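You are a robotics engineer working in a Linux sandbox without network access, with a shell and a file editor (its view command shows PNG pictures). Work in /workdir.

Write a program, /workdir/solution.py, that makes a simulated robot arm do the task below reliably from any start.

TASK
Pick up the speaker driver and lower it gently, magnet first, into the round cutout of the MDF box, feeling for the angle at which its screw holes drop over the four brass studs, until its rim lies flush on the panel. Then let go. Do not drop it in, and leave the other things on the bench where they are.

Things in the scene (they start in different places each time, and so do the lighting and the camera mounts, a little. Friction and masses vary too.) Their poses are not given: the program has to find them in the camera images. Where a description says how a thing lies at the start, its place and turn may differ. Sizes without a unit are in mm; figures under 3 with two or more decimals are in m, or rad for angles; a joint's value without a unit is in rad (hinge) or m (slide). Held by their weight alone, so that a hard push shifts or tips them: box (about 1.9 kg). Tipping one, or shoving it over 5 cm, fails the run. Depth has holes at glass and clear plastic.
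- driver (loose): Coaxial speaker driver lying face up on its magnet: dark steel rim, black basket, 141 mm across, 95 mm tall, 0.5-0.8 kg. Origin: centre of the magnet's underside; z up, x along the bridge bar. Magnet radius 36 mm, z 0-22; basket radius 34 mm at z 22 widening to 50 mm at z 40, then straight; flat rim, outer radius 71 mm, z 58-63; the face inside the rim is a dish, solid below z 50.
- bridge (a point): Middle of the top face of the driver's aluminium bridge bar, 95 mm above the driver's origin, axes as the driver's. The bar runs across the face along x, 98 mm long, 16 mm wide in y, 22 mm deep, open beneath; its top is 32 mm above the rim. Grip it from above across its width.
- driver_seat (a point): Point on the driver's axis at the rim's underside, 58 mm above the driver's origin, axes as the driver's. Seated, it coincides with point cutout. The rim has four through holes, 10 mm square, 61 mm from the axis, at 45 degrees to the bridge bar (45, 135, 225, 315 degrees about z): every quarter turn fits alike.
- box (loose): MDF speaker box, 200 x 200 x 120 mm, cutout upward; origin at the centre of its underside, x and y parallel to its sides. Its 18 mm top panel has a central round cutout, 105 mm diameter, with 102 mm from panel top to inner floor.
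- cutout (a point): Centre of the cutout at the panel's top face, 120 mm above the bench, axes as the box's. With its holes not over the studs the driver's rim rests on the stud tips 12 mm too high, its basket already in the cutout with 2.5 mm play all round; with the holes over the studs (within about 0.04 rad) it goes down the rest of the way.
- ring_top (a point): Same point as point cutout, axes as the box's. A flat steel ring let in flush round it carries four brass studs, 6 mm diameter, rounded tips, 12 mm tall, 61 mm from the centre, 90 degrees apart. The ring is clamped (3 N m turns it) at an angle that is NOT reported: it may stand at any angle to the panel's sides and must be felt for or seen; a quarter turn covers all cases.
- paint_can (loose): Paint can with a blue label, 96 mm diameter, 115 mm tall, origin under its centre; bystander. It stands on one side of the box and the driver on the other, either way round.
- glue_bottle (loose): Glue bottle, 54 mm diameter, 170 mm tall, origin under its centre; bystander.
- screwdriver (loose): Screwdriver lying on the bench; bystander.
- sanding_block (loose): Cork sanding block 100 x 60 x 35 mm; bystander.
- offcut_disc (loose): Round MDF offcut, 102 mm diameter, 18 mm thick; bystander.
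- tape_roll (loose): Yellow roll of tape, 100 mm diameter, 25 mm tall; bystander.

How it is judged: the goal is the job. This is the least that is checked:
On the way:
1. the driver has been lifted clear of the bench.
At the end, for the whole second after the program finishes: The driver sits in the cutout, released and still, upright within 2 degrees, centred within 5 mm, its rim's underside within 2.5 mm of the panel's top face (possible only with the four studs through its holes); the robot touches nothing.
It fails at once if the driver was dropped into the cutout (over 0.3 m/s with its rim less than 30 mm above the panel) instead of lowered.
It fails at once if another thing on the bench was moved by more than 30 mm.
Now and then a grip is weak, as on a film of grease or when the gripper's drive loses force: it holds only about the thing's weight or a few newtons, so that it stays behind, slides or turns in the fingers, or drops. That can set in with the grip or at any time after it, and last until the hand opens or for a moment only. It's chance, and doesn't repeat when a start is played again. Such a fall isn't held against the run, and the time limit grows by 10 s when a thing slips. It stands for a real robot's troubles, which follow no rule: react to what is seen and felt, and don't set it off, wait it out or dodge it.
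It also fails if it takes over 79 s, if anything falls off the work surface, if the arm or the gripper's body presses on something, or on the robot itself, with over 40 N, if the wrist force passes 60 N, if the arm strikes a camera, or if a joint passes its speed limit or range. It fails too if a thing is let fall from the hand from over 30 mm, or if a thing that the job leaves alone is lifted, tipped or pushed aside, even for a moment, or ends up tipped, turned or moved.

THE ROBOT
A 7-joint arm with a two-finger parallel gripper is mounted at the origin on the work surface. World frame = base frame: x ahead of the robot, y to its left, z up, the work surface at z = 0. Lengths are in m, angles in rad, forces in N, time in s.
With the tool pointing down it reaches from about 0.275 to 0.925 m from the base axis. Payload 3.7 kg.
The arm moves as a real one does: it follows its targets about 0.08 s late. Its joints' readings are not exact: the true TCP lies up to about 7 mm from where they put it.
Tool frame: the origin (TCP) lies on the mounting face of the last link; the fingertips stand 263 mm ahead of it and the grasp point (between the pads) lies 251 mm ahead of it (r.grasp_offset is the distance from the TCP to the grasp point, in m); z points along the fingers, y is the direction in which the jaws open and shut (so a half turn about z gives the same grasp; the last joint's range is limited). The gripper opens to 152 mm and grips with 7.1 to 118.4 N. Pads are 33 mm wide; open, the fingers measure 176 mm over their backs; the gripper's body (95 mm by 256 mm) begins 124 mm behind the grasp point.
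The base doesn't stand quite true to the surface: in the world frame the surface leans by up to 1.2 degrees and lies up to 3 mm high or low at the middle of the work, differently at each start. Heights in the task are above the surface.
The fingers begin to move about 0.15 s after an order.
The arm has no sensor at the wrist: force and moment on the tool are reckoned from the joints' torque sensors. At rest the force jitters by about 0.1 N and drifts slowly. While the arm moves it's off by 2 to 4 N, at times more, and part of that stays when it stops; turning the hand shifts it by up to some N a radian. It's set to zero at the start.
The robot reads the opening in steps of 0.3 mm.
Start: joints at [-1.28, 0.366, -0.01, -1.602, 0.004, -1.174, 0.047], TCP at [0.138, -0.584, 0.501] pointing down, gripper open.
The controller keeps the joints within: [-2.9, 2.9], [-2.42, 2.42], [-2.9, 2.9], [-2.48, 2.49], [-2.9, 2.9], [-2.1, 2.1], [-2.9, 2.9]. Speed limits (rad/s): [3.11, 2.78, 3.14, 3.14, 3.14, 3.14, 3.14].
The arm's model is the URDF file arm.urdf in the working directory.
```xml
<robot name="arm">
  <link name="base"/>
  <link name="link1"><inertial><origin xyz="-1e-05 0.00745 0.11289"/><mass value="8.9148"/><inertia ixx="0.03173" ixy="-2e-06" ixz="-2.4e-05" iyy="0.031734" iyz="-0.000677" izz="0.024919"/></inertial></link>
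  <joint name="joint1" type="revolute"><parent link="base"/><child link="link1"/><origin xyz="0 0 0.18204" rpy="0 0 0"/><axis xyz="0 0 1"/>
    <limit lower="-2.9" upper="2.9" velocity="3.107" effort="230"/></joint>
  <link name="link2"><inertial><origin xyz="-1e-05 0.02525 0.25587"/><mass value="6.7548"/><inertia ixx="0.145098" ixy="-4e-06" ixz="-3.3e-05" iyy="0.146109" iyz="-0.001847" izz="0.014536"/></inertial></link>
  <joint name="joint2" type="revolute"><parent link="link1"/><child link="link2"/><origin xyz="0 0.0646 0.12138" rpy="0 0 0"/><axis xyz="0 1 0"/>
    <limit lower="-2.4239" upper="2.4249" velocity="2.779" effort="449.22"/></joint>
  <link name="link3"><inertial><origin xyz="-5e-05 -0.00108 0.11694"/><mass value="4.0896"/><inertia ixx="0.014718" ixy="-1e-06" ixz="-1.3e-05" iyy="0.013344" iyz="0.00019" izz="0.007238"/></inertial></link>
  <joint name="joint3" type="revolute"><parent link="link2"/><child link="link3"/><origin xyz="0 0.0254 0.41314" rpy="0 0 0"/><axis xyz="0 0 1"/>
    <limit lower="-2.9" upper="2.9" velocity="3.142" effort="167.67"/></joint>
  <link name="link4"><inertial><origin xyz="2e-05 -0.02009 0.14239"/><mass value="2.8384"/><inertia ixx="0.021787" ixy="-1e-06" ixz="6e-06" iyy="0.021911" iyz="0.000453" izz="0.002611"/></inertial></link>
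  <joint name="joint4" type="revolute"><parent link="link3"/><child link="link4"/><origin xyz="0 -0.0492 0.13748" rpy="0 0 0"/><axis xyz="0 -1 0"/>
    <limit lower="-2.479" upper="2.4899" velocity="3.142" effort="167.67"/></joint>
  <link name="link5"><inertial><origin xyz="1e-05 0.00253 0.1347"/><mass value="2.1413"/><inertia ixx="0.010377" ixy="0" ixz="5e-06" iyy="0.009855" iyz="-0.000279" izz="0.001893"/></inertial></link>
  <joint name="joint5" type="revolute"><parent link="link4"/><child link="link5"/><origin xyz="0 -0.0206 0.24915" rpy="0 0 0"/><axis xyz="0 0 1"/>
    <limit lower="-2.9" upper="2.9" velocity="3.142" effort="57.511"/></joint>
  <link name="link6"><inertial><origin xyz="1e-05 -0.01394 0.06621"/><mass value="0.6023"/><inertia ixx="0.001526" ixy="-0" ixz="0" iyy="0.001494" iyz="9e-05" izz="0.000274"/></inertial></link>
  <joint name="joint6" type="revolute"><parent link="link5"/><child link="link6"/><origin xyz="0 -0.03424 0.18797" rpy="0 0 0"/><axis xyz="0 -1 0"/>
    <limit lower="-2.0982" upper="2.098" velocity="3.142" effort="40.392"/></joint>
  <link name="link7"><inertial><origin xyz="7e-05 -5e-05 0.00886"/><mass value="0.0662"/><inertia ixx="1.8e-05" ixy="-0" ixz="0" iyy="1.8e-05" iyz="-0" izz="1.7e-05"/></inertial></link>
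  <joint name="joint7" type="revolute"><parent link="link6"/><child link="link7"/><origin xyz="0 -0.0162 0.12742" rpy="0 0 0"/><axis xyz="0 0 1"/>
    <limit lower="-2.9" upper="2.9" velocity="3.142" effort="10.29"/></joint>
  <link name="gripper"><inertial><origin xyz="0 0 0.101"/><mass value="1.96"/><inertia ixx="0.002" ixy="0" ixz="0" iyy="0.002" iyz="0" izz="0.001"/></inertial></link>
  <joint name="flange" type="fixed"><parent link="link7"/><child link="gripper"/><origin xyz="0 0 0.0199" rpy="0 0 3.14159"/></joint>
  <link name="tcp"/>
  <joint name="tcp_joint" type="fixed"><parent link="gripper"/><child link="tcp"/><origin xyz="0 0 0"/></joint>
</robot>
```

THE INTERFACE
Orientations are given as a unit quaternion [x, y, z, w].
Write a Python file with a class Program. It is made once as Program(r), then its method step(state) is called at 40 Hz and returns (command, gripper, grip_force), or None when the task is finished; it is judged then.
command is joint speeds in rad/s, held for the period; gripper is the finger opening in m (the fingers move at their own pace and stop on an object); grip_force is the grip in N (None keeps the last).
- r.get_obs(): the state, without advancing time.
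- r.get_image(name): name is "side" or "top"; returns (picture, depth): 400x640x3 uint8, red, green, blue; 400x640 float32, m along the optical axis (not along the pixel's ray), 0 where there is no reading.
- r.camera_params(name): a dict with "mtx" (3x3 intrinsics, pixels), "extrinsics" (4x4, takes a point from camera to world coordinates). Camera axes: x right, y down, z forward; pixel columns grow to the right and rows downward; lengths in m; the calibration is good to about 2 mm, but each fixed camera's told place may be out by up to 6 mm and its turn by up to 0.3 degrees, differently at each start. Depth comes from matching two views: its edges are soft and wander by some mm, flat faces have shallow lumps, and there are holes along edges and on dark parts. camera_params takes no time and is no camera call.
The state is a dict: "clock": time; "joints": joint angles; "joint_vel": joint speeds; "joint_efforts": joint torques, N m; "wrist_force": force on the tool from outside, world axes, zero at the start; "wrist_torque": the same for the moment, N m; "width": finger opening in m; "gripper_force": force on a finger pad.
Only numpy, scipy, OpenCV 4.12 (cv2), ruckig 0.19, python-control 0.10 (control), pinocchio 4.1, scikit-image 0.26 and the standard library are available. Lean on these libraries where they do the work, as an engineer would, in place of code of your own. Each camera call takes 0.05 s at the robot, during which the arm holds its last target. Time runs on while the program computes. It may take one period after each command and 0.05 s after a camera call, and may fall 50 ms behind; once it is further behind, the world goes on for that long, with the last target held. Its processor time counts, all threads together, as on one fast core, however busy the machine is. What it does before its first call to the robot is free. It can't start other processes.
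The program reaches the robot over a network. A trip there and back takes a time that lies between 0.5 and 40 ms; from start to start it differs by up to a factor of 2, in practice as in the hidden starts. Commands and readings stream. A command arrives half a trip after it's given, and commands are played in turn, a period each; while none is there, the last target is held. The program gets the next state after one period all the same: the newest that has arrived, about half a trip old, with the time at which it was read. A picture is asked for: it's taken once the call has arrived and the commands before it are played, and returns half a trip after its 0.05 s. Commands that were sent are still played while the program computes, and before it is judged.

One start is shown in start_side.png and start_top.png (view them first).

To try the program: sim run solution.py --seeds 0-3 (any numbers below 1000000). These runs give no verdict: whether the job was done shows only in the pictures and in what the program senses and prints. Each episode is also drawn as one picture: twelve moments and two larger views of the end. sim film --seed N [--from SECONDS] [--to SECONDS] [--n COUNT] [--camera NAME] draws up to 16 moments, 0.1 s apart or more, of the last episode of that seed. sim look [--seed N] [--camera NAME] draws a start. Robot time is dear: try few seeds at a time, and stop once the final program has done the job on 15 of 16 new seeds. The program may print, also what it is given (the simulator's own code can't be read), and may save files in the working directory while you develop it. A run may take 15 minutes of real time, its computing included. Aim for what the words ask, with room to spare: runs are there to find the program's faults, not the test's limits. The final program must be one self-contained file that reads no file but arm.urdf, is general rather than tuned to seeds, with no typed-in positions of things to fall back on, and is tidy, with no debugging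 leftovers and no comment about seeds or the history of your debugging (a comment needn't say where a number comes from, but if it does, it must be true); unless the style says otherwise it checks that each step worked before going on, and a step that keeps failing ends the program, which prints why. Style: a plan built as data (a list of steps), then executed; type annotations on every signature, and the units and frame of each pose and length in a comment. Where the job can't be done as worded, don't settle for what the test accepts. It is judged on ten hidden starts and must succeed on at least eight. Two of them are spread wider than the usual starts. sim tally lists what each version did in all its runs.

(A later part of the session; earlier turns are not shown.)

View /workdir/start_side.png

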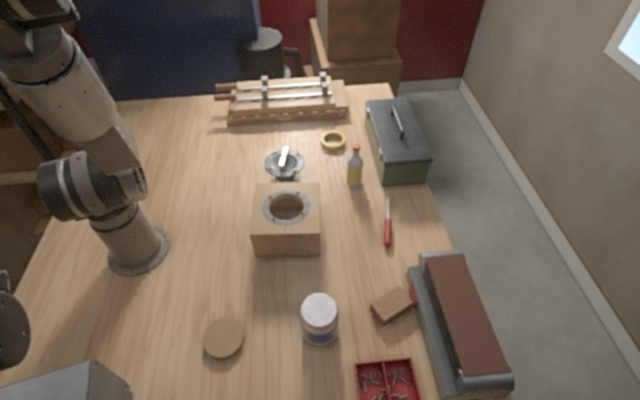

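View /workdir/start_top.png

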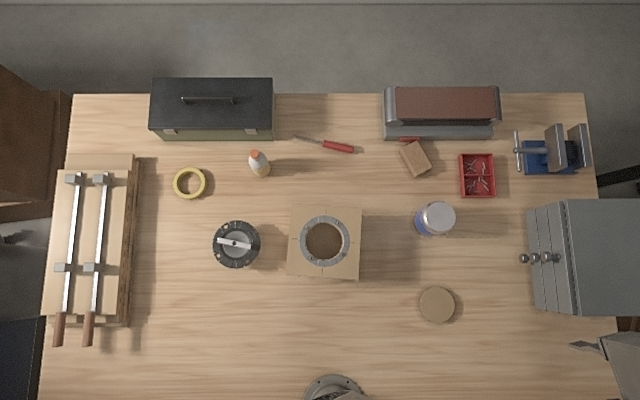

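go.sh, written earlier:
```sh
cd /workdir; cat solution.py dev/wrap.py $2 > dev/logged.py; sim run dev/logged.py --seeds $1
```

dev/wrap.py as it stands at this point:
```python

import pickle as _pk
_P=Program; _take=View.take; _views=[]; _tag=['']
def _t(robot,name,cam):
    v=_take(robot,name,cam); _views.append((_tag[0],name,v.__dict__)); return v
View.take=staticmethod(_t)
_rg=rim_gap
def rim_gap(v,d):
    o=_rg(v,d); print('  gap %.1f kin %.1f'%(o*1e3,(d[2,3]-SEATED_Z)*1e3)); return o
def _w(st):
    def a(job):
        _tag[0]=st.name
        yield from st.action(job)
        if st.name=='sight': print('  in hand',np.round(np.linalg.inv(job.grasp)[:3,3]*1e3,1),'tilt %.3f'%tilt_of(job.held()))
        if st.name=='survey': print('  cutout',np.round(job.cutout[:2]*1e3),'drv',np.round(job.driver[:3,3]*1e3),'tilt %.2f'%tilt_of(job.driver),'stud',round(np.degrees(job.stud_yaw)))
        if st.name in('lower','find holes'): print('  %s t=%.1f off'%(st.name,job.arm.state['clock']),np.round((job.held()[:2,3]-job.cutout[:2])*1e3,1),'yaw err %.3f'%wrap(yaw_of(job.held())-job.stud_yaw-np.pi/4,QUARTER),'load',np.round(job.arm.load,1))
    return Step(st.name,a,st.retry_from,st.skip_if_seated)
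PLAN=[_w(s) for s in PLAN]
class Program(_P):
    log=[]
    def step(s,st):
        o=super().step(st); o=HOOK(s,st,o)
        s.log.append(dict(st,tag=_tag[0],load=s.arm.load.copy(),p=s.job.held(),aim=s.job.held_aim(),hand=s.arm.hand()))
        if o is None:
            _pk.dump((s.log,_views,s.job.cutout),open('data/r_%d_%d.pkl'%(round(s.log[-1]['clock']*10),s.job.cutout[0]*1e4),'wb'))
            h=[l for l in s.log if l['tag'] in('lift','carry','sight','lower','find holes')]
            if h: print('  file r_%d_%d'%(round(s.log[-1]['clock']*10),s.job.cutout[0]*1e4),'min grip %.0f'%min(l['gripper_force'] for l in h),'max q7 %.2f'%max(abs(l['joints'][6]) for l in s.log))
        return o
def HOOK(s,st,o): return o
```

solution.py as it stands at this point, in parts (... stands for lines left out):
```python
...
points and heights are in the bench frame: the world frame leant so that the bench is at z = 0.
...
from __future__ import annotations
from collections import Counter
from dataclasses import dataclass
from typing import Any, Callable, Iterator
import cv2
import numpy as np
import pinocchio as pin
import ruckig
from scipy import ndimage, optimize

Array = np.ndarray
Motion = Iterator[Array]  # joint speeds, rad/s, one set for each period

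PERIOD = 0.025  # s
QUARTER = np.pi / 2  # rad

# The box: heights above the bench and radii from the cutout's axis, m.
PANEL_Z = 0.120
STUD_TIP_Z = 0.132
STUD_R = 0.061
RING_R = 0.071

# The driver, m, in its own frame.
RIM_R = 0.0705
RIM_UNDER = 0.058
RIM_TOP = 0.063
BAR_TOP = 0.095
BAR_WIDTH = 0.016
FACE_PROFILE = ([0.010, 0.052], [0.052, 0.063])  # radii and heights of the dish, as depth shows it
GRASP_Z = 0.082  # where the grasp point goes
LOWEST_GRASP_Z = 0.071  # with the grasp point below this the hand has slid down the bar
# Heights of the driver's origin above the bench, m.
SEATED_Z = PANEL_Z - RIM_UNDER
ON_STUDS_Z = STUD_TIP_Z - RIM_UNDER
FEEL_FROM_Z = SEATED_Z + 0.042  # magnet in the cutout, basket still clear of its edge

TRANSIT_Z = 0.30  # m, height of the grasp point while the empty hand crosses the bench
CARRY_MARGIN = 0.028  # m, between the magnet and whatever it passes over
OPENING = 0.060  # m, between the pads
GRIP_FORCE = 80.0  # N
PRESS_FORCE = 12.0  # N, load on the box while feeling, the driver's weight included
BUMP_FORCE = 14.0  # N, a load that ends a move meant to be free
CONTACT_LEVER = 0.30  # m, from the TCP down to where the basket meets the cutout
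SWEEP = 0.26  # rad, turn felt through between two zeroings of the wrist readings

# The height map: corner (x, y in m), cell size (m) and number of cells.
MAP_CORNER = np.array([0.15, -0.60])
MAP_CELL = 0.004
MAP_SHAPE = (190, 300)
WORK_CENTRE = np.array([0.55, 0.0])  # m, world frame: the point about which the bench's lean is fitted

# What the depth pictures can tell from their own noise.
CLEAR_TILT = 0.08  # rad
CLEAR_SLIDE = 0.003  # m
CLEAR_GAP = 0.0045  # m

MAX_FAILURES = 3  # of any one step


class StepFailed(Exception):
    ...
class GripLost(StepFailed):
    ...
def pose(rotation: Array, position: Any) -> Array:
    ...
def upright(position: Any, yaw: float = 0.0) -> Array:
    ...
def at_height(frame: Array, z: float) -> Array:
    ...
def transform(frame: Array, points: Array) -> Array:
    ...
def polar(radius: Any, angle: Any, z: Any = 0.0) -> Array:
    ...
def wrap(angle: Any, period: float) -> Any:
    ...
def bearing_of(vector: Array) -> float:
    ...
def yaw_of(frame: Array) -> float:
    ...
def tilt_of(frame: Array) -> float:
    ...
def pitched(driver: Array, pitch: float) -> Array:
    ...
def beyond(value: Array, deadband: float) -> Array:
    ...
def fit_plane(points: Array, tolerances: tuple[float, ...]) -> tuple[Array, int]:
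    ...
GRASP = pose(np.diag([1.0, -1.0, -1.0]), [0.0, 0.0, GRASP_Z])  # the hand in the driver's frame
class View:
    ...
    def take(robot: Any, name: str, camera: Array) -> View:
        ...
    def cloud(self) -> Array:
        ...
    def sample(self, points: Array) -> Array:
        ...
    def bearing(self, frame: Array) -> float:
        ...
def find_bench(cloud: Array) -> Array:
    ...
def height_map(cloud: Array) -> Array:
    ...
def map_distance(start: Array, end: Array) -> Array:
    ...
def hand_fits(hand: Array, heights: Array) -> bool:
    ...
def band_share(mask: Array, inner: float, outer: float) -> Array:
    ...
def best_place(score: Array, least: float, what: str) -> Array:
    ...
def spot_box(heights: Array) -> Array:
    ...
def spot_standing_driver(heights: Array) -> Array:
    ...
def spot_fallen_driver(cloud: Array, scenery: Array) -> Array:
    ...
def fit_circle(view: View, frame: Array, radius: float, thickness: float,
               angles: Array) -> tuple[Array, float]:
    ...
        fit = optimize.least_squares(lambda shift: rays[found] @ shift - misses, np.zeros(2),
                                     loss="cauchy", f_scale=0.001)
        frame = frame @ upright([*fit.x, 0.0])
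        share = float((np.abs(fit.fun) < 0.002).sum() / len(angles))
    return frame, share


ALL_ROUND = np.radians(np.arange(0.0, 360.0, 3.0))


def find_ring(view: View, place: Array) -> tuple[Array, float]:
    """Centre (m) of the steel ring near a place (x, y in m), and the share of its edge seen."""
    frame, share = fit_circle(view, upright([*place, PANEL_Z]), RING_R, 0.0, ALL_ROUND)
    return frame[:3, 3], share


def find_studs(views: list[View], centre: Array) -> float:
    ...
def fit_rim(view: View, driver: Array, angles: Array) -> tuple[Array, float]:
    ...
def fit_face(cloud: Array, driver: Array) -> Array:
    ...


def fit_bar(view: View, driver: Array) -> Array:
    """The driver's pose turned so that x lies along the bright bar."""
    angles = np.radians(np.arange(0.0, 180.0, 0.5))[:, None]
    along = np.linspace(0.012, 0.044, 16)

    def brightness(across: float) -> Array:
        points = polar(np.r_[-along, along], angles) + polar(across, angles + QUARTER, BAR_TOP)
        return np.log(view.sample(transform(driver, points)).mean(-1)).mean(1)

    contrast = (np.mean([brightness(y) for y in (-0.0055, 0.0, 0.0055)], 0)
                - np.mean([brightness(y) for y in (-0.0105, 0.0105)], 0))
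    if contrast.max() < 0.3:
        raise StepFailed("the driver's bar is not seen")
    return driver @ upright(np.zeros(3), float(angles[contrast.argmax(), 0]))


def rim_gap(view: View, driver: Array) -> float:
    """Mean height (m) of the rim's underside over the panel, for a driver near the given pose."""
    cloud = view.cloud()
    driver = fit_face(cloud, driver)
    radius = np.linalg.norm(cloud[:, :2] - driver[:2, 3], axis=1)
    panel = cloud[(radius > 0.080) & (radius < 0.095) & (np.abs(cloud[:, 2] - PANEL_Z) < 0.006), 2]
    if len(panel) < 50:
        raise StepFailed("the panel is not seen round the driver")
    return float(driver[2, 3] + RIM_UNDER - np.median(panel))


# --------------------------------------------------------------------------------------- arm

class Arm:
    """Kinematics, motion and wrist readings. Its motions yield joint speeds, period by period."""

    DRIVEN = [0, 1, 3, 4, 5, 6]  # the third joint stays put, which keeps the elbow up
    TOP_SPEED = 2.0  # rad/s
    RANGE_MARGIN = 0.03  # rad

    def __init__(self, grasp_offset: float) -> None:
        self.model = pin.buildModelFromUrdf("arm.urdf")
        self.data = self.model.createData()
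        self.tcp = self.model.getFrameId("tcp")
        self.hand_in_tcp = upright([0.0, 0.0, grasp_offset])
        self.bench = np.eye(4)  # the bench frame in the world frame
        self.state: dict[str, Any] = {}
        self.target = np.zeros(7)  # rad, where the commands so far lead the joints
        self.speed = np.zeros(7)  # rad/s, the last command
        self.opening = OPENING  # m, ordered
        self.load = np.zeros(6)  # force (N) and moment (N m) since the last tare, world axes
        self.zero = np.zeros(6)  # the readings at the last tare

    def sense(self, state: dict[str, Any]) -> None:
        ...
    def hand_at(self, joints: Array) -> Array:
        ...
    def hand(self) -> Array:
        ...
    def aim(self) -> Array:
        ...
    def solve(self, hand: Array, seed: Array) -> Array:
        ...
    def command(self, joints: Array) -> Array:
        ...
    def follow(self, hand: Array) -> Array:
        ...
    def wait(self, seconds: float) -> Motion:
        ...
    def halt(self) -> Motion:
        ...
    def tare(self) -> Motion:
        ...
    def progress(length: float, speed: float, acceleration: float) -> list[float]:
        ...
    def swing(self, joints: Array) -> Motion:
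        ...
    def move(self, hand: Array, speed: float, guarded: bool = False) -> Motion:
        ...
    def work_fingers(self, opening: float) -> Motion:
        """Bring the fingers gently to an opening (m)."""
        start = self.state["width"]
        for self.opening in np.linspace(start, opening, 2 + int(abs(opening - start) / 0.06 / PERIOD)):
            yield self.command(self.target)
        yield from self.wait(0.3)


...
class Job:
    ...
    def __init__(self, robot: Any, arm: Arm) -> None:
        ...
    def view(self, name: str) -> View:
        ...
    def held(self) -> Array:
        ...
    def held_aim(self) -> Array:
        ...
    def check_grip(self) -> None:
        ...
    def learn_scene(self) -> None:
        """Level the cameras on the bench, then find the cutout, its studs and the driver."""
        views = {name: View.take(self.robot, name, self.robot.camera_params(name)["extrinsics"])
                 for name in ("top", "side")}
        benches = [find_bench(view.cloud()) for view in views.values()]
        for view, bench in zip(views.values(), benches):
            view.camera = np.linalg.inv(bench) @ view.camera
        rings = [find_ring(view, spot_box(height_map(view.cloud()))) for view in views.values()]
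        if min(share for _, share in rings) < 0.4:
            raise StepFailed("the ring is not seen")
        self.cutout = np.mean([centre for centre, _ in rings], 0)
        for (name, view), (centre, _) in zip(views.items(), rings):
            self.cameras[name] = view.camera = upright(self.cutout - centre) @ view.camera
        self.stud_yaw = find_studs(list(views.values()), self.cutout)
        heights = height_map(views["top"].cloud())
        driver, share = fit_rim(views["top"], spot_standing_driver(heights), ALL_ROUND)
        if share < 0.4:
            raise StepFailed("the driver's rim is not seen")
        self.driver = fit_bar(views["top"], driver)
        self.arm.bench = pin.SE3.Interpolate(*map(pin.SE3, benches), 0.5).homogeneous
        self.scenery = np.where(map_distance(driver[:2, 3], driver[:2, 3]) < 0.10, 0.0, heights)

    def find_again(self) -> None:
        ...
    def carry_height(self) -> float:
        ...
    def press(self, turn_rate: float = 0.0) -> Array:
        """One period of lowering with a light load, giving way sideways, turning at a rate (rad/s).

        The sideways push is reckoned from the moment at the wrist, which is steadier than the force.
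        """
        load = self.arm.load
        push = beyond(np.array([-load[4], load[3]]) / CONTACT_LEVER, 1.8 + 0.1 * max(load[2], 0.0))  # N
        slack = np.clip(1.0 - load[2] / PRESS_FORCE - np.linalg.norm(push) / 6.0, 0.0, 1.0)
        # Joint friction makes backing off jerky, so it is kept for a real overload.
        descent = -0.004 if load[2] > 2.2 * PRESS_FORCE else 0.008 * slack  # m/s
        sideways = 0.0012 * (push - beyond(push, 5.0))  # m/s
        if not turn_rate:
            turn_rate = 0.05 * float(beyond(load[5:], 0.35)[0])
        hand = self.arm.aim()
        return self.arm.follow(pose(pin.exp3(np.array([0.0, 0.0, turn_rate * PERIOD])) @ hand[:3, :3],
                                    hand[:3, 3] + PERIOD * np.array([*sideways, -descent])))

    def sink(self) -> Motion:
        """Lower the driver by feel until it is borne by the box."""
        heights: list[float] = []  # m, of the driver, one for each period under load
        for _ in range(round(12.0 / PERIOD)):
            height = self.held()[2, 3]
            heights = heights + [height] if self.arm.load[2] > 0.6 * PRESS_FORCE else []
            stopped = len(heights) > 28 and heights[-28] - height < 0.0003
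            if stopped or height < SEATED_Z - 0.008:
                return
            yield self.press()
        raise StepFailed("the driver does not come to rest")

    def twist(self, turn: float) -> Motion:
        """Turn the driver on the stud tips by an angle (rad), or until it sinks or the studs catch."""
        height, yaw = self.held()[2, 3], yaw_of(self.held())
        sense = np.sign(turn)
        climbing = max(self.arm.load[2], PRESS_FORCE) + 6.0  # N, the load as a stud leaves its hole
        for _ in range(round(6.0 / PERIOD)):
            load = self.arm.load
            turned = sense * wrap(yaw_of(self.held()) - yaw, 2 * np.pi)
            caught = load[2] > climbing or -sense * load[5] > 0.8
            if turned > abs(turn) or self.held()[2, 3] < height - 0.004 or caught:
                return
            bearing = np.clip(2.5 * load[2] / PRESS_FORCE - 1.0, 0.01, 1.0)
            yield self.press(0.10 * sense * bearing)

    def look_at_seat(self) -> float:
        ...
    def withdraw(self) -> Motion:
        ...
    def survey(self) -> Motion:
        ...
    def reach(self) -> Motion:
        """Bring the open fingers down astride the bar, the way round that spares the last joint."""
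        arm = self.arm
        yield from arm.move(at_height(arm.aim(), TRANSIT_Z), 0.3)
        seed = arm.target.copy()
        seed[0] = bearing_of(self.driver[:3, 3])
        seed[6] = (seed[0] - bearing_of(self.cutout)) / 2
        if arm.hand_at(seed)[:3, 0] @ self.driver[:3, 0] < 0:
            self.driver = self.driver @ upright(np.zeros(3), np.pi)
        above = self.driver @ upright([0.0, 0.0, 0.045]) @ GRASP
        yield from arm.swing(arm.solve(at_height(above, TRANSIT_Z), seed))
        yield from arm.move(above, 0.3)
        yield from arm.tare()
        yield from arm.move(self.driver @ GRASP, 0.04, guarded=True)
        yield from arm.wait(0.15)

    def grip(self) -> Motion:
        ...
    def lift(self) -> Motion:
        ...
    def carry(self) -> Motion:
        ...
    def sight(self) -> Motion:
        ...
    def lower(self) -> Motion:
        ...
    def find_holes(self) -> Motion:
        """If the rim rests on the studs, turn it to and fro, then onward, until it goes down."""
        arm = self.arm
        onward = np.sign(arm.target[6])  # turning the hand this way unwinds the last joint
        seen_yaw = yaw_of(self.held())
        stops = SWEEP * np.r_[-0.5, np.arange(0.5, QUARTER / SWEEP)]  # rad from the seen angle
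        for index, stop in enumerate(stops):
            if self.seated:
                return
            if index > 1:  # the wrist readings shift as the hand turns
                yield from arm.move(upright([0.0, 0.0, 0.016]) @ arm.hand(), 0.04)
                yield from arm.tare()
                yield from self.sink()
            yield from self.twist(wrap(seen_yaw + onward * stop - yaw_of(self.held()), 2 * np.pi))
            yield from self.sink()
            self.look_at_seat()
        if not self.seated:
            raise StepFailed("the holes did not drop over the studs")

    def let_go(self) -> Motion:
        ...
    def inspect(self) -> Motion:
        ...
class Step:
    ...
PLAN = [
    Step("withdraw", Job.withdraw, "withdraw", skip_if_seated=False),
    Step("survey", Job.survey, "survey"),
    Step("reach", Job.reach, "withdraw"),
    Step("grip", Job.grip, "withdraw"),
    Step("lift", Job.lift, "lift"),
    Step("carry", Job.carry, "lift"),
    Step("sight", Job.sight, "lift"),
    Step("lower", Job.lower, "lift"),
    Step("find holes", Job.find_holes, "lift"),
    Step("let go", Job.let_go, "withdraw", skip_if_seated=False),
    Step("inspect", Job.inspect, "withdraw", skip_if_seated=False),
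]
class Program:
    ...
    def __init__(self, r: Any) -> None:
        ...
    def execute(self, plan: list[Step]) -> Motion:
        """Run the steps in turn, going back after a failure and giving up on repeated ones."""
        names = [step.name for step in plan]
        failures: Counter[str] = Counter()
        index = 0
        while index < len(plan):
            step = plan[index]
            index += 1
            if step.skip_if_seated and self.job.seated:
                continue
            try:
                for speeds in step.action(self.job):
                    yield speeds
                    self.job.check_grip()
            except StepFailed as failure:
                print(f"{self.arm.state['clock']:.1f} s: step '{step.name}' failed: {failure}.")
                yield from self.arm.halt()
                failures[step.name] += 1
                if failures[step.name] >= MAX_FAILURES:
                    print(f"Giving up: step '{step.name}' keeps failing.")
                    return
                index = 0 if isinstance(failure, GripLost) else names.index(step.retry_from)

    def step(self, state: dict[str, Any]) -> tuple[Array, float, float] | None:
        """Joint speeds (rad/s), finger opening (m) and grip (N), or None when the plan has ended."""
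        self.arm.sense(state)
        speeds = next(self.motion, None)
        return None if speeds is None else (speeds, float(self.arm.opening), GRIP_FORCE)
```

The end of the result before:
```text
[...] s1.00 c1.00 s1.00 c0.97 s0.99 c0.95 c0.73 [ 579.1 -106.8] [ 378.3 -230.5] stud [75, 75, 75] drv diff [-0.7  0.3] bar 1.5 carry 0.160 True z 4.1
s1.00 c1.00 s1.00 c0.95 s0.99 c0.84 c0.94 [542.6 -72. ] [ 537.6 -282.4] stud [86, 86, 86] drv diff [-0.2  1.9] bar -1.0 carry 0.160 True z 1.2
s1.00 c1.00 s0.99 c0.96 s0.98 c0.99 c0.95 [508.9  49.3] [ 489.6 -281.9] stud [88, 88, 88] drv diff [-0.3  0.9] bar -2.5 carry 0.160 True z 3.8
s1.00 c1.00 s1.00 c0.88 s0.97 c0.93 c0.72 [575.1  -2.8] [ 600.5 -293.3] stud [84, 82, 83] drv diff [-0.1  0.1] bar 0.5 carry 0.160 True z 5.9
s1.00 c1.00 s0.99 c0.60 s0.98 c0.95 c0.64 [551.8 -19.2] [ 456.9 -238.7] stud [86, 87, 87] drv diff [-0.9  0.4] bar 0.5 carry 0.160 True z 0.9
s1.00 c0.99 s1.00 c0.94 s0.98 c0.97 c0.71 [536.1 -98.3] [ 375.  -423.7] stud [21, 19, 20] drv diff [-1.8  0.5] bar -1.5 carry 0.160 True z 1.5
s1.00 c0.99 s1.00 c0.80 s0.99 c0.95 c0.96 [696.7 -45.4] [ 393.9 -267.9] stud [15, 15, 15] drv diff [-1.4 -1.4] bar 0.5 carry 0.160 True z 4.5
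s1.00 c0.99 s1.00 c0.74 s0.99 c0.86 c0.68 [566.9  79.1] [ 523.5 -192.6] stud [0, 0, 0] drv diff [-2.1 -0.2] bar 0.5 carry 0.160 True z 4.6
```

```bash
cd /workdir; python - <<'E'
s=open('solution.py').read()
def rep(a,b):
    global s
    assert a in s,a
    s=s.replace(a,b)
rep('''        self.arm.bench = pin.SE3.Interpolate(*map(pin.SE3, benches), 0.5).homogeneous
''','''        bench = pin.SE3.Interpolate(*map(pin.SE3, benches), 0.5).homogeneous
        level = transform(bench, np.array([*WORK_CENTRE, 0.0]))[2]
        self.arm.bench = upright([0.0, 0.0, np.clip(level, -BENCH_PLAY, BENCH_PLAY) - level]) @ bench
''')
rep('''WORK_CENTRE = np.array([0.55, 0.0])  # m, world frame: the point about which the bench's lean is fitted
''','''
WORK_CENTRE = np.array([0.55, 0.0])  # m, world frame: the point about which the bench's lean is fitted
BENCH_PLAY = 0.003  # m, the most that the bench lies high or low there
''')
rep("OPENING = 0.060","OPENING = 0.058")
open('solution.py','w').write(s)
s=open('dev/wrap.py').read()
s=s.replace("_rg=rim_gap","""_fr=fit_rim
def fit_rim(*a):
    o=_fr(*a)
    if _tag[0]=='sight': print('  share %.2f'%o[1],end='')
    return o
_rg=rim_gap""")
open('dev/wrap.py','w').write(s)
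E
cat > dev/d_e.py <<'E'
_fs=find_studs
def find_studs(v,c): return _fs(v,c)+0.10
_n=[0]
def HOOK(s,st,o):
    z=s.job.held()[2,3]
    if o is not None and (0<_n[0]<8 or (_n[0]==0 and _tag[0]=='lower' and z<.09)):
        _n[0]+=1; return o[0],0.022,o[2]
    return o
E
cat > dev/d_f.py <<'E'
_n=[0]
def HOOK(s,st,o):
    if o is not None and _tag[0]=='lift' and _n[0]<16:
        _n[0]+=1; return o[0],0.02,o[2]
    return o
E
sh dev/go.sh 4 dev/f_a.py; sh dev/go.sh 10 dev/d_d.py; sh dev/go.sh 11 dev/d_e.py; sh dev/go.sh 12 dev/d_f.py
```

```text
seed 4: ran (26.55 s, 0.28 s of it while the program computed)
  peaks (forces smoothed over 0.04 s; joint_speed as a share of its limit): {'wrist_N': 9.28, 'joint_speed': 0.58}
  printed:
      cutout [555.  86.] drv [ 452. -306.    0.] tilt 0.00 stud 13
      share 0.54  share 0.54  share 0.53  in hand [ 9.9 -3.1 82. ] tilt 0.000
      gap 11.7 kin 10.3
      lower t=19.1 off [ 0.6 -5.5] yaw err -0.001 load [-2.3 -2.8 12.9 -0.9  0.3 -0.2]
      gap 0.9 kin 1.1
      find holes t=22.3 off [ 0.4 -7.4] yaw err -0.048 load [-1.4 -1.1 15.7 -0.2  1.   0. ]
      gap 0.7 kin 0.9
    Seated: the gap under the rim reads 0.7 mm.
      file r_250_5553 min grip 80 max q7 2.39
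seed 4 drawn, picture: /workdir/pics/film_45_4.png
1 run
seed 10: ran (18.61 s, 0.41 s of it while the program computed)
  peaks (forces smoothed over 0.04 s; joint_speed as a share of its limit): {'wrist_N': 10.61, 'joint_speed': 0.55}
  printed:
      cutout [598.  15.] drv [395. 317.   0.] tilt 0.00 stud 14
      share 0.84  share 0.77  share 0.81  in hand [-10.4   3.   82. ] tilt 0.000
      DROP at 10.97 0.01 0.162
    11.7 s: step 'lower' failed: the driver slipped out of the fingers.
      gap -0.4 kin -0.4
      cutout [599.  15.] drv [599.  15.  62.] tilt 0.00 stud 14
      gap 0.6 kin -0.4
    Seated: the gap under the rim reads 0.6 mm.
      file r_170_5994 min grip 0 max q7 0.98
seed 10 drawn, picture: /workdir/pics/film_46_10.png
1 run
seed 11: ran (36.43 s, 0.48 s of it while the program computed)
  peaks (forces smoothed over 0.04 s; joint_speed as a share of its limit): {'wrist_N': 9.75, 'joint_speed': 0.36}
  printed:
      cutout [639.  10.] drv [439. 398.   0.] tilt 0.00 stud 69
    8.4 s: step 'lift' failed: the driver slipped out of the fingers.
      cutout [639.  10.] drv [436. 396.   0.] tilt 0.00 stud 69
      share 0.73  share 0.81  share 0.60  in hand [-1.1 -5.1 82. ] tilt 0.000
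    28.8 s: step 'lower' failed: the driver slipped out of the fingers.
      gap -0.8 kin 0.0
      cutout [638.  10.] drv [638.  10.  62.] tilt 0.00 stud 69
      gap -0.4 kin 0.0
    Seated: the gap under the rim reads -0.4 mm.
      file r_349_6379 min grip 0 max q7 1.92
seed 11 drawn, picture: /workdir/pics/film_47_11.png
1 run
seed 12: ran (36.31 s, 0.38 s of it while the program computed)
  peaks (forces smoothed over 0.04 s; joint_speed as a share of its limit): {'wrist_N': 10.18, 'joint_speed': 0.36}
  printed:
      cutout [574.  40.] drv [439. 337.   0.] tilt 0.00 stud 89
    8.6 s: step 'lift' failed: the driver slipped out of the fingers.
      cutout [574.  40.] drv [440. 336.  -0.] tilt 0.00 stud 89
      share 0.95  share 0.94  share 0.96  in hand [-6.6  3.4 82. ] tilt 0.000
      gap 1.4 kin -0.1
      lower t=32.1 off [ 0.9 -0.3] yaw err 0.000 load [-2.2 -5.1 15.1 -0.   0.9  0.1]
      gap 1.8 kin 1.4
    Seated: the gap under the rim reads 1.8 mm.
      file r_347_5736 min grip 0 max q7 0.63
seed 12 drawn, picture: /workdir/pics/film_48_12.png
1 run
```

```bash
cd /workdir; sed -i 's/+0.10/+0.25/' dev/d_e.py
cat > dev/d_g.py <<'E'
_fs=find_studs
def find_studs(v,c): return _fs(v,c)+0.11
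_n=[0]
def HOOK(s,st,o):
    if _tag[0]=='withdraw' and _n[0]==1: _n[0]=2
    if o is not None and _n[0]<2 and _tag[0] in('lower','find holes'):
        _n[0]=1; return o[0],o[1],7.1
    return o
E
sh dev/go.sh 13 dev/d_e.py; sh dev/go.sh 14 dev/d_g.py
```

```text
seed 13: ran (68.37 s, 0.33 s of it while the program computed)
  peaks (forces smoothed over 0.04 s; joint_speed as a share of its limit): {'wrist_N': 16.53, 'joint_speed': 0.36}
  printed:
      cutout [497. -37.] drv [421. 339.   0.] tilt 0.00 stud 103
      share 0.97  share 0.97  share 0.92  in hand [-0.9 -2.6 82. ] tilt 0.000
      gap 12.1 kin 25.1
      lower t=16.2 off [ 1.4 -0.3] yaw err 0.000 load [-0.4 -2.3 14.  -1.   0.5  0. ]
      gap 11.2 kin 12.1
      gap 11.5 kin 11.2
      gap 11.5 kin 11.4
      gap 11.5 kin 11.6
      gap 12.0 kin 11.5
      gap 11.5 kin 12.1
      gap 0.6 kin 0.1
      find holes t=64.2 off [3.9 5.7] yaw err -0.258 load [ 1.1  0.5 15.2  0.8  0.4  0. ]
      gap 0.7 kin 0.6
    Seated: the gap under the rim reads 0.7 mm.
      file r_667_4974 min grip 0 max q7 2.24
seed 13 drawn, picture: /workdir/pics/film_49_13.png
1 run
seed 14: ran (25.02 s, 0.32 s of it while the program computed)
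  peaks (forces smoothed over 0.04 s; joint_speed as a share of its limit): {'wrist_N': 19.86, 'joint_speed': 0.36}
  printed:
      cutout [536. -59.] drv [448. 310.   0.] tilt 0.00 stud 68
      share 0.97  share 0.94  share 0.97  in hand [ 1.4  3.4 82. ] tilt 0.000
      gap 13.0 kin 11.2
      lower t=17.9 off [0.9 0.4] yaw err 0.002 load [-1.2 -0.9 13.6  0.2  0.9 -0.2]
      gap 1.0 kin 1.0
      find holes t=20.8 off [ 0.3 -0.6] yaw err -0.056 load [-3.7 -0.1 18.6  0.2  1.1 -0.3]
      gap 0.9 kin 1.0
    Seated: the gap under the rim reads 0.9 mm.
      file r_234_5360 min grip 7 max q7 1.18
seed 14 drawn, picture: /workdir/pics/film_50_14.png
1 run
```

```bash
cd /workdir; python - <<'E'
s=open('solution.py').read()
def rep(a,b):
    global s
    assert a in s,a
    s=s.replace(a,b)
rep('''        for self.opening in np.linspace(start, opening, 2 + int(abs(opening - start) / 0.06 / PERIOD)):
            yield''','''        periods = 2 + int(abs(opening - start) / self.FINGER_SPEED / PERIOD)
        for width in np.linspace(start, opening, periods):
            self.opening = float(width)
            yield''')
rep('''    RANGE_MARGIN = 0.03  # rad
''','''    RANGE_MARGIN = 0.03  # rad
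    FINGER_SPEED = 0.06  # m/s
''')
rep("(speeds, float(self.arm.opening), GRIP_FORCE)","(speeds, self.arm.opening, GRIP_FORCE)")
rep('''keeps failing.")''','''keeps failing: {failure}.")''')
rep('''ALL_ROUND = np.radians(np.arange(0.0, 360.0, 3.0))


''','')
rep('''QUARTER = np.pi / 2  # rad
''','''QUARTER = np.pi / 2  # rad
ALL_ROUND = np.radians(np.arange(0.0, 360.0, 3.0))  # rad
''')
rep("upright([0.0, 0.0, grasp_offset])\n","upright([0.0, 0.0, grasp_offset])  # the hand in the tool frame\n")
rep('''        def brightness''' if False else '''    along = np.linspace(0.012, 0.044, 16)

    def brightness(across: float) -> Array:
''','''    along = np.linspace(0.012, 0.044, 16)  # m from the axis, leaving out the dark middle

    def brightness(across: float) -> Array:
        """Mean log brightness, for each angle, of a line lying across (m) from the bar's middle."""
''')
rep('''        above = self.driver @ upright([0.0, 0.0, 0.045]) @ GRASP
''','''        above = self.driver @ upright([0.0, 0.0, 0.045]) @ GRASP  # 0.045 m back along the driver's axis
''')
rep('''        if not turn_rate:
''','''        if not turn_rate:  # give way to a stud that bears on the side of its hole
''')
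rep('''            bearing = np.clip(2.5 * load[2] / PRESS_FORCE - 1.0, 0.01, 1.0)
            yield self.press(0.10 * sense * bearing)
''','''            # The load falls as the holes come over the studs; the turn then slows to let them in.
            pace = np.clip(2.5 * load[2] / PRESS_FORCE - 1.0, 0.01, 1.0)
            yield self.press(0.10 * sense * pace)
''')
rep('''            stopped = len(heights) > 28 and heights[-28] - height < 0.0003
''','''            stopped = len(heights) > window and heights[-window] - height < 0.0003
''')
rep('''        heights: list[float] = []  #''','''        window = round(0.7 / PERIOD)  # periods without progress that count as a stop
        heights: list[float] = []  #''')
rep('''"""Lower the driver by feel until it is borne by the box."""''','''"""Lower the driver by feel until the box bears it, or the hand is well past the seat."""''')
rep("stops = SWEEP * np.r_[-0.5, np.arange(0.5, QUARTER / SWEEP)]","stops = SWEEP * np.arange(-0.5, QUARTER / SWEEP)")
open('solution.py','w').write(s)
E
awk 'length>110' solution.py; python -m pyflakes solution.py 2>/dev/null; sed -n '/^class Job/,$p' solution.py; sim run solution.py --seeds 100-107
```

```text
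class Job:
    """What is known of the scene, and the steps of the job. A step raises if its check fails."""

    def __init__(self, robot: Any, arm: Arm) -> None:
        self.robot = robot
        self.arm = arm
        self.park: Array | None = None  # rad, joint angles at which the arm is out of view
        self.cameras: dict[str, Array] = {}  # poses, made to agree at the cutout
        self.scenery: Array | None = None  # m, height map of everything but the driver
        self.cutout = np.zeros(3)  # m, centre of the cutout at the panel's top
        self.stud_yaw = 0.0  # rad, bearing of a stud from the cutout
        self.driver = np.eye(4)  # pose of the driver where it was last seen lying
        self.grasp = GRASP  # pose of the hand in the driver's frame
        self.holding = False
        self.seated = False

    def view(self, name: str) -> View:
        """A new view from the named camera."""
        return View.take(self.robot, name, self.cameras[name])

    def held(self) -> Array:
        """Pose of the held driver as the joints read."""
        return self.arm.hand() @ np.linalg.inv(self.grasp)

    def held_aim(self) -> Array:
        """Pose of the held driver as commanded."""
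        return self.arm.aim() @ np.linalg.inv(self.grasp)

    def check_grip(self) -> None:
        """Raise if the fingers have closed where the bar should be."""
        if self.holding and self.arm.state["width"] < BAR_WIDTH / 2:
            raise GripLost("the driver slipped out of the fingers")

    def learn_scene(self) -> None:
        """Level the cameras on the bench, then find the cutout, its studs and the driver."""
        views = {name: View.take(self.robot, name, self.robot.camera_params(name)["extrinsics"])
                 for name in ("top", "side")}
        benches = [find_bench(view.cloud()) for view in views.values()]
        for view, bench in zip(views.values(), benches):
            view.camera = np.linalg.inv(bench) @ view.camera
        rings = [find_ring(view, spot_box(height_map(view.cloud()))) for view in views.values()]
        if min(share for _, share in rings) < 0.4:
            raise StepFailed("the ring is not seen")
        self.cutout = np.mean([centre for centre, _ in rings], 0)
        for (name, view), (centre, _) in zip(views.items(), rings):
            self.cameras[name] = view.camera = upright(self.cutout - centre) @ view.camera
        self.stud_yaw = find_studs(list(views.values()), self.cutout)
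        heights = height_map(views["top"].cloud())
        driver, share = fit_rim(views["top"], spot_standing_driver(heights), ALL_ROUND)
        if share < 0.4:
            raise StepFailed("the driver's rim is not seen")
        self.driver = fit_bar(views["top"], driver)
        bench = pin.SE3.Interpolate(*map(pin.SE3, benches), 0.5).homogeneous
        level = transform(bench, np.array([*WORK_CENTRE, 0.0]))[2]
        self.arm.bench = upright([0.0, 0.0, np.clip(level, -BENCH_PLAY, BENCH_PLAY) - level]) @ bench
        self.scenery = np.where(map_distance(driver[:2, 3], driver[:2, 3]) < 0.10, 0.0, heights)

    def find_again(self) -> None:
        """Find the driver after it was lost, and the cutout too if its ring shows."""
        top = self.view("top")
        cloud = top.cloud()
        driver = spot_fallen_driver(cloud, self.scenery)
        for _ in range(3):
            driver, share = fit_rim(top, fit_face(cloud, driver), ALL_ROUND)
        if share < 0.3 or tilt_of(driver) > 0.7:
            raise StepFailed("the driver does not lie face up")
        driver = fit_face(cloud, fit_bar(top, driver))
        if tilt_of(driver) < CLEAR_TILT:
            driver = pitched(driver, 0.0)
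        elif not hand_fits(driver @ GRASP, self.scenery):
            raise StepFailed("the driver leans where the hand cannot get at it")
        self.driver = driver
        distance = np.linalg.norm(driver[:2, 3] - self.cutout[:2])
        if distance > 2 * RIM_R:
            centre, share = find_ring(top, self.cutout[:2])
            if share > 0.6:
                self.cutout = centre
                self.stud_yaw = find_studs([top, self.view("side")], centre)
        elif distance < 0.03 and driver[2, 3] < ON_STUDS_Z + 0.004:
            self.cutout = np.array([*driver[:2, 3], PANEL_Z])
            self.seated = rim_gap(top, driver) < CLEAR_GAP

    def carry_height(self) -> float:
        """Height (m) at which the magnet clears all that stands on its way to the cutout."""
        on_the_way = map_distance(self.held()[:2, 3], self.cutout[:2]) < RIM_R + 0.015
        return max(STUD_TIP_Z, float(self.scenery[on_the_way].max())) + CARRY_MARGIN

    def press(self, turn_rate: float = 0.0) -> Array:
        """One period of lowering with a light load, giving way sideways, turning at a rate (rad/s).

        The sideways push is reckoned from the moment at the wrist, which is steadier than the force.
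        """
        load = self.arm.load
        push = beyond(np.array([-load[4], load[3]]) / CONTACT_LEVER, 1.8 + 0.1 * max(load[2], 0.0))  # N
        slack = np.clip(1.0 - load[2] / PRESS_FORCE - np.linalg.norm(push) / 6.0, 0.0, 1.0)
        # Joint friction makes backing off jerky, so it is kept for a real overload.
        descent = -0.004 if load[2] > 2.2 * PRESS_FORCE else 0.008 * slack  # m/s
        sideways = 0.0012 * (push - beyond(push, 5.0))  # m/s
        if not turn_rate:  # give way to a stud that bears on the side of its hole
            turn_rate = 0.05 * float(beyond(load[5:], 0.35)[0])
        hand = self.arm.aim()
        return self.arm.follow(pose(pin.exp3(np.array([0.0, 0.0, turn_rate * PERIOD])) @ hand[:3, :3],
                                    hand[:3, 3] + PERIOD * np.array([*sideways, -descent])))

    def sink(self) -> Motion:
        """Lower the driver by feel until the box bears it, or the hand is well past the seat."""
        window = round(0.7 / PERIOD)  # periods without progress that count as a stop
        heights: list[float] = []  # m, of the driver, one for each period under load
        for _ in range(round(12.0 / PERIOD)):
            height = self.held()[2, 3]
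            heights = heights + [height] if self.arm.load[2] > 0.6 * PRESS_FORCE else []
            stopped = len(heights) > window and heights[-window] - height < 0.0003
            if stopped or height < SEATED_Z - 0.008:
                return
            yield self.press()
        raise StepFailed("the driver does not come to rest")

    def twist(self, turn: float) -> Motion:
        """Turn the driver on the stud tips by an angle (rad), or until it sinks or the studs catch."""
        height, yaw = self.held()[2, 3], yaw_of(self.held())
        sense = np.sign(turn)
        climbing = max(self.arm.load[2], PRESS_FORCE) + 6.0  # N, the load as a stud leaves its hole
        for _ in range(round(6.0 / PERIOD)):
            load = self.arm.load
            turned = sense * wrap(yaw_of(self.held()) - yaw, 2 * np.pi)
            caught = load[2] > climbing or -sense * load[5] > 0.8
            if turned > abs(turn) or self.held()[2, 3] < height - 0.004 or caught:
                return
            # The load falls as the holes come over the studs; the turn then slows to let them in.
            pace = np.clip(2.5 * load[2] / PRESS_FORCE - 1.0, 0.01, 1.0)
            yield self.press(0.10 * sense * pace)

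    def look_at_seat(self) -> float:
        """Gap (m) under the held driver's rim; notes where the hand holds it and if it is flush."""
        gap = rim_gap(self.view("side"), self.held())
        self.grasp = upright([0.0, 0.0, self.held()[2, 3] - SEATED_Z - gap]) @ self.grasp
        self.seated = gap < CLEAR_GAP
        if not self.seated and self.grasp[2, 3] < LOWEST_GRASP_Z:
            raise GripLost("the fingers slid down the bar")
        return gap

    def withdraw(self) -> Motion:
        """Take the empty hand out of the cameras' view."""
        arm = self.arm
        self.holding = self.seated = False
        if self.park is None:
            self.park = arm.target
        if np.abs(arm.target - self.park).max() > 0.01:
            yield from arm.work_fingers(OPENING)
            yield from arm.move(at_height(arm.aim(), TRANSIT_Z), 0.3)
            yield from arm.swing(arm.solve(at_height(arm.hand_at(self.park), TRANSIT_Z), self.park))
            self.park = arm.target
            yield from arm.wait(0.2)

    def survey(self) -> Motion:
        """Find the things in the pictures."""
        if self.scenery is None:
            self.learn_scene()
        else:
            self.find_again()
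        yield from self.arm.wait(PERIOD)

    def reach(self) -> Motion:
        """Bring the open fingers down astride the bar, the way round that spares the last joint."""
        arm = self.arm
        yield from arm.move(at_height(arm.aim(), TRANSIT_Z), 0.3)
        seed = arm.target.copy()
        seed[0] = bearing_of(self.driver[:3, 3])
        seed[6] = (seed[0] - bearing_of(self.cutout)) / 2
        if arm.hand_at(seed)[:3, 0] @ self.driver[:3, 0] < 0:
            self.driver = self.driver @ upright(np.zeros(3), np.pi)
        above = self.driver @ upright([0.0, 0.0, 0.045]) @ GRASP  # 0.045 m back along the driver's axis
        yield from arm.swing(arm.solve(at_height(above, TRANSIT_Z), seed))
        yield from arm.move(above, 0.3)
        yield from arm.tare()
        yield from arm.move(self.driver @ GRASP, 0.04, guarded=True)
        yield from arm.wait(0.15)

    def grip(self) -> Motion:
        """Close the fingers on the bar."""
        yield from self.arm.work_fingers(0.0)
        if abs(self.arm.state["width"] - BAR_WIDTH) > 0.004:
            raise StepFailed("the fingers did not close on the bar")
        self.grasp = GRASP
        self.holding = True

    def lift(self) -> Motion:
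        """Raise the driver to carrying height, slowly while it may still be in the cutout."""
        arm = self.arm
        if np.linalg.norm(self.held()[:2, 3] - self.cutout[:2]) < RIM_R:
            yield from arm.move(self.held_aim() @ upright([0.0, 0.0, 0.035]) @ self.grasp, 0.04)
        height = max(self.carry_height(), self.held_aim()[2, 3] + 0.01)
        yield from arm.move(at_height(self.held_aim(), height) @ self.grasp, 0.25)

    def carry(self) -> Motion:
        """Take the driver over the cutout, holes towards the studs, bar towards the side camera."""
        start, joints = self.held_aim(), self.arm.target
        facing = bearing_of(self.cameras["side"][:3, 3] - self.cutout)
        yaw = facing + wrap(self.stud_yaw + QUARTER / 2 - facing, QUARTER)
        turn = wrap(yaw - yaw_of(start), np.pi)
        last_joint = joints[6] - joints[0] + bearing_of(self.cutout) - turn  # rad, on arrival
        if abs(last_joint) > 2.4:
            turn += np.sign(last_joint) * np.pi
        over = upright([*self.cutout[:2], start[2, 3]], yaw_of(start) + turn)
        yield from self.arm.move(over @ self.grasp, 0.35)

    def sight(self) -> Motion:
        """Measure how the driver hangs in the hand, against the same camera's view of the cutout."""
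        yield from self.arm.tare()
        hand, expected = self.arm.hand(), self.held()
        side = self.view("side")
        cloud = side.cloud()
        # The fingers hide the rim's far edge, and the ring lies behind its near edge.
        angles = side.bearing(expected) + np.radians(np.r_[42:150:2, 210:318:2])
        driver = expected
        for _ in range(2):
            driver, share = fit_rim(side, fit_face(cloud, driver), angles)
        if share < 0.3 or np.linalg.norm(driver[:3, 3] - expected[:3, 3]) > 0.04:
            raise StepFailed("the driver is not seen in the hand")
        pitch = -float(np.arcsin(driver[2, 0]))  # the pads let the bar turn about its y axis only
        driver = pitched(driver, pitch if abs(pitch) > CLEAR_TILT else 0.0)
        if abs(pitch) <= CLEAR_TILT and abs(driver[2, 3] - expected[2, 3]) < CLEAR_SLIDE:
            driver, _ = fit_rim(side, at_height(driver, expected[2, 3]), angles)
        self.grasp = np.linalg.inv(driver) @ hand

    def lower(self) -> Motion:
        """Lower the driver into the cutout until it rests on the stud tips or on the panel."""
        arm = self.arm
        start = upright([*self.cutout[:2], FEEL_FROM_Z], yaw_of(self.held_aim()))
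        yield from arm.move(at_height(start, STUD_TIP_Z + 0.008) @ self.grasp, 0.08, guarded=True)
        yield from arm.move(start @ self.grasp, 0.04, guarded=True)
        yield from arm.tare()
        yield from self.sink()
        if self.look_at_seat() > ON_STUDS_Z - SEATED_Z + 0.005:
            raise StepFailed("the basket did not enter the cutout")

    def find_holes(self) -> Motion:
        """If the rim rests on the studs, turn it to and fro, then onward, until it goes down."""
        arm = self.arm
        onward = np.sign(arm.target[6])  # turning the hand this way unwinds the last joint
        seen_yaw = yaw_of(self.held())
        stops = SWEEP * np.arange(-0.5, QUARTER / SWEEP)  # rad from the seen angle
        for index, stop in enumerate(stops):
            if self.seated:
                return
            if index > 1:  # the wrist readings shift as the hand turns
                yield from arm.move(upright([0.0, 0.0, 0.016]) @ arm.hand(), 0.04)
                yield from arm.tare()
                yield from self.sink()
            yield from self.twist(wrap(seen_yaw + onward * stop - yaw_of(self.held()), 2 * np.pi))
            yield from self.sink()
            self.look_at_seat()
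        if not self.seated:
            raise StepFailed("the holes did not drop over the studs")

    def let_go(self) -> Motion:
        """Open the fingers and lift them clear."""
        if self.holding:
            self.driver = self.held()
        self.holding = False
        yield from self.arm.work_fingers(OPENING)
        if self.arm.state["width"] < 2 * BAR_WIDTH:
            raise StepFailed("the fingers did not open")
        yield from self.arm.move(at_height(self.arm.aim(), TRANSIT_Z), 0.2)

    def inspect(self) -> Motion:
        """See that the released driver lies flush."""
        yield from self.arm.wait(0.2)
        gap = rim_gap(self.view("side"), self.driver)
        if gap >= CLEAR_GAP:
            raise StepFailed(f"the rim stands {1000 * gap:.0f} mm proud")
        print(f"Seated: the gap under the rim reads {1000 * gap:.1f} mm.")


# -------------------------------------------------------------------------------------- plan

@dataclass(frozen=True)
class Step:
    """One step of the plan."""

    name: str
    action: Callable[[Job], Motion]
    retry_from: str  # the step to go back to if this one fails; a lost grip goes back to the first
    skip_if_seated: bool = True


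PLAN = [
    Step("withdraw", Job.withdraw, "withdraw", skip_if_seated=False),
    Step("survey", Job.survey, "survey"),
    Step("reach", Job.reach, "withdraw"),
    Step("grip", Job.grip, "withdraw"),
    Step("lift", Job.lift, "lift"),
    Step("carry", Job.carry, "lift"),
    Step("sight", Job.sight, "lift"),
    Step("lower", Job.lower, "lift"),
    Step("find holes", Job.find_holes, "lift"),
    Step("let go", Job.let_go, "withdraw", skip_if_seated=False),
    Step("inspect", Job.inspect, "withdraw", skip_if_seated=False),
]


class Program:
    """Executes the plan, one period for each call of step."""

    def __init__(self, r: Any) -> None:
        self.arm = Arm(r.grasp_offset)
        self.job = Job(r, self.arm)
        self.motion = self.execute(PLAN)

    def execute(self, plan: list[Step]) -> Motion:
        """Run the steps in turn, going back after a failure and giving up on repeated ones."""
        names = [step.name for step in plan]
        failures: Counter[str] = Counter()
        index = 0
        while index < len(plan):
            step = plan[index]
            index += 1
            if step.skip_if_seated and self.job.seated:
                continue
            try:
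                for speeds in step.action(self.job):
                    yield speeds
                    self.job.check_grip()
            except StepFailed as failure:
                print(f"{self.arm.state['clock']:.1f} s: step '{step.name}' failed: {failure}.")
                yield from self.arm.halt()
                failures[step.name] += 1
                if failures[step.name] >= MAX_FAILURES:
                    print(f"Giving up: step '{step.name}' keeps failing: {failure}.")
                    return
                index = 0 if isinstance(failure, GripLost) else names.index(step.retry_from)

    def step(self, state: dict[str, Any]) -> tuple[Array, float, float] | None:
        """Joint speeds (rad/s), finger opening (m) and grip (N), or None when the plan has ended."""
        self.arm.sense(state)
        speeds = next(self.motion, None)
        return None if speeds is None else (speeds, self.arm.opening, GRIP_FORCE)
seed 100: ran (23.46 s, 0.19 s of it while the program computed)
  peaks (forces smoothed over 0.04 s; joint_speed as a share of its limit): {'wrist_N': 11.16, 'joint_speed': 0.35}
  printed:
    Seated: the gap under the rim reads -0.4 mm.
seed 101: ran (22.55 s, 0.25 s of it while the program computed)
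  peaks (forces smoothed over 0.04 s; joint_speed as a share of its limit): {'wrist_N': 15.27, 'joint_speed': 0.49}
  printed:
    Seated: the gap under the rim reads 0.1 mm.
seed 102: ran (22.77 s, 0.18 s of it while the program computed)
  peaks (forces smoothed over 0.04 s; joint_speed as a share of its limit): {'wrist_N': 10.02, 'joint_speed': 0.47}
  printed:
    Seated: the gap under the rim reads -0.0 mm.
seed 103: ran (24.09 s, 0.18 s of it while the program computed)
  peaks (forces smoothed over 0.04 s; joint_speed as a share of its limit): {'wrist_N': 18.54, 'joint_speed': 0.35}
  printed:
    Seated: the gap under the rim reads 0.5 mm.
seed 104: ran (23.4 s, 0.24 s of it while the program computed)
  peaks (forces smoothed over 0.04 s; joint_speed as a share of its limit): {'wrist_N': 9.52, 'joint_speed': 0.64}
  printed:
    Seated: the gap under the rim reads 0.6 mm.
seed 105: ran (30.83 s, 0.17 s of it while the program computed)
  peaks (forces smoothed over 0.04 s; joint_speed as a share of its limit): {'wrist_N': 11.24, 'joint_speed': 0.35}
  printed:
    15.7 s: step 'lower' failed: the basket did not enter the cutout.
    Seated: the gap under the rim reads 1.0 mm.
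seed 106: ran (23.57 s, 0.17 s of it while the program computed)
  peaks (forces smoothed over 0.04 s; joint_speed as a share of its limit): {'wrist_N': 11.23, 'joint_speed': 0.36}
  printed:
    Seated: the gap under the rim reads 1.7 mm.
seed 107: ran (23.61 s, 0.19 s of it while the program computed)
  peaks (forces smoothed over 0.04 s; joint_speed as a share of its limit): {'wrist_N': 18.88, 'joint_speed': 0.36}
  printed:
    Seated: the gap under the rim reads -0.3 mm.
seed 100 drawn, picture: /workdir/pics/film_58_100.png
seed 101 drawn, picture: /workdir/pics/film_58_101.png
seed 102 drawn, picture: /workdir/pics/film_58_102.png
seed 103 drawn, picture: /workdir/pics/film_58_103.png
seed 104 drawn, picture: /workdir/pics/film_58_104.png
seed 105 drawn, picture: /workdir/pics/film_58_105.png
seed 106 drawn, picture: /workdir/pics/film_58_106.png
seed 107 drawn, picture: /workdir/pics/film_58_107.png
8 run
```

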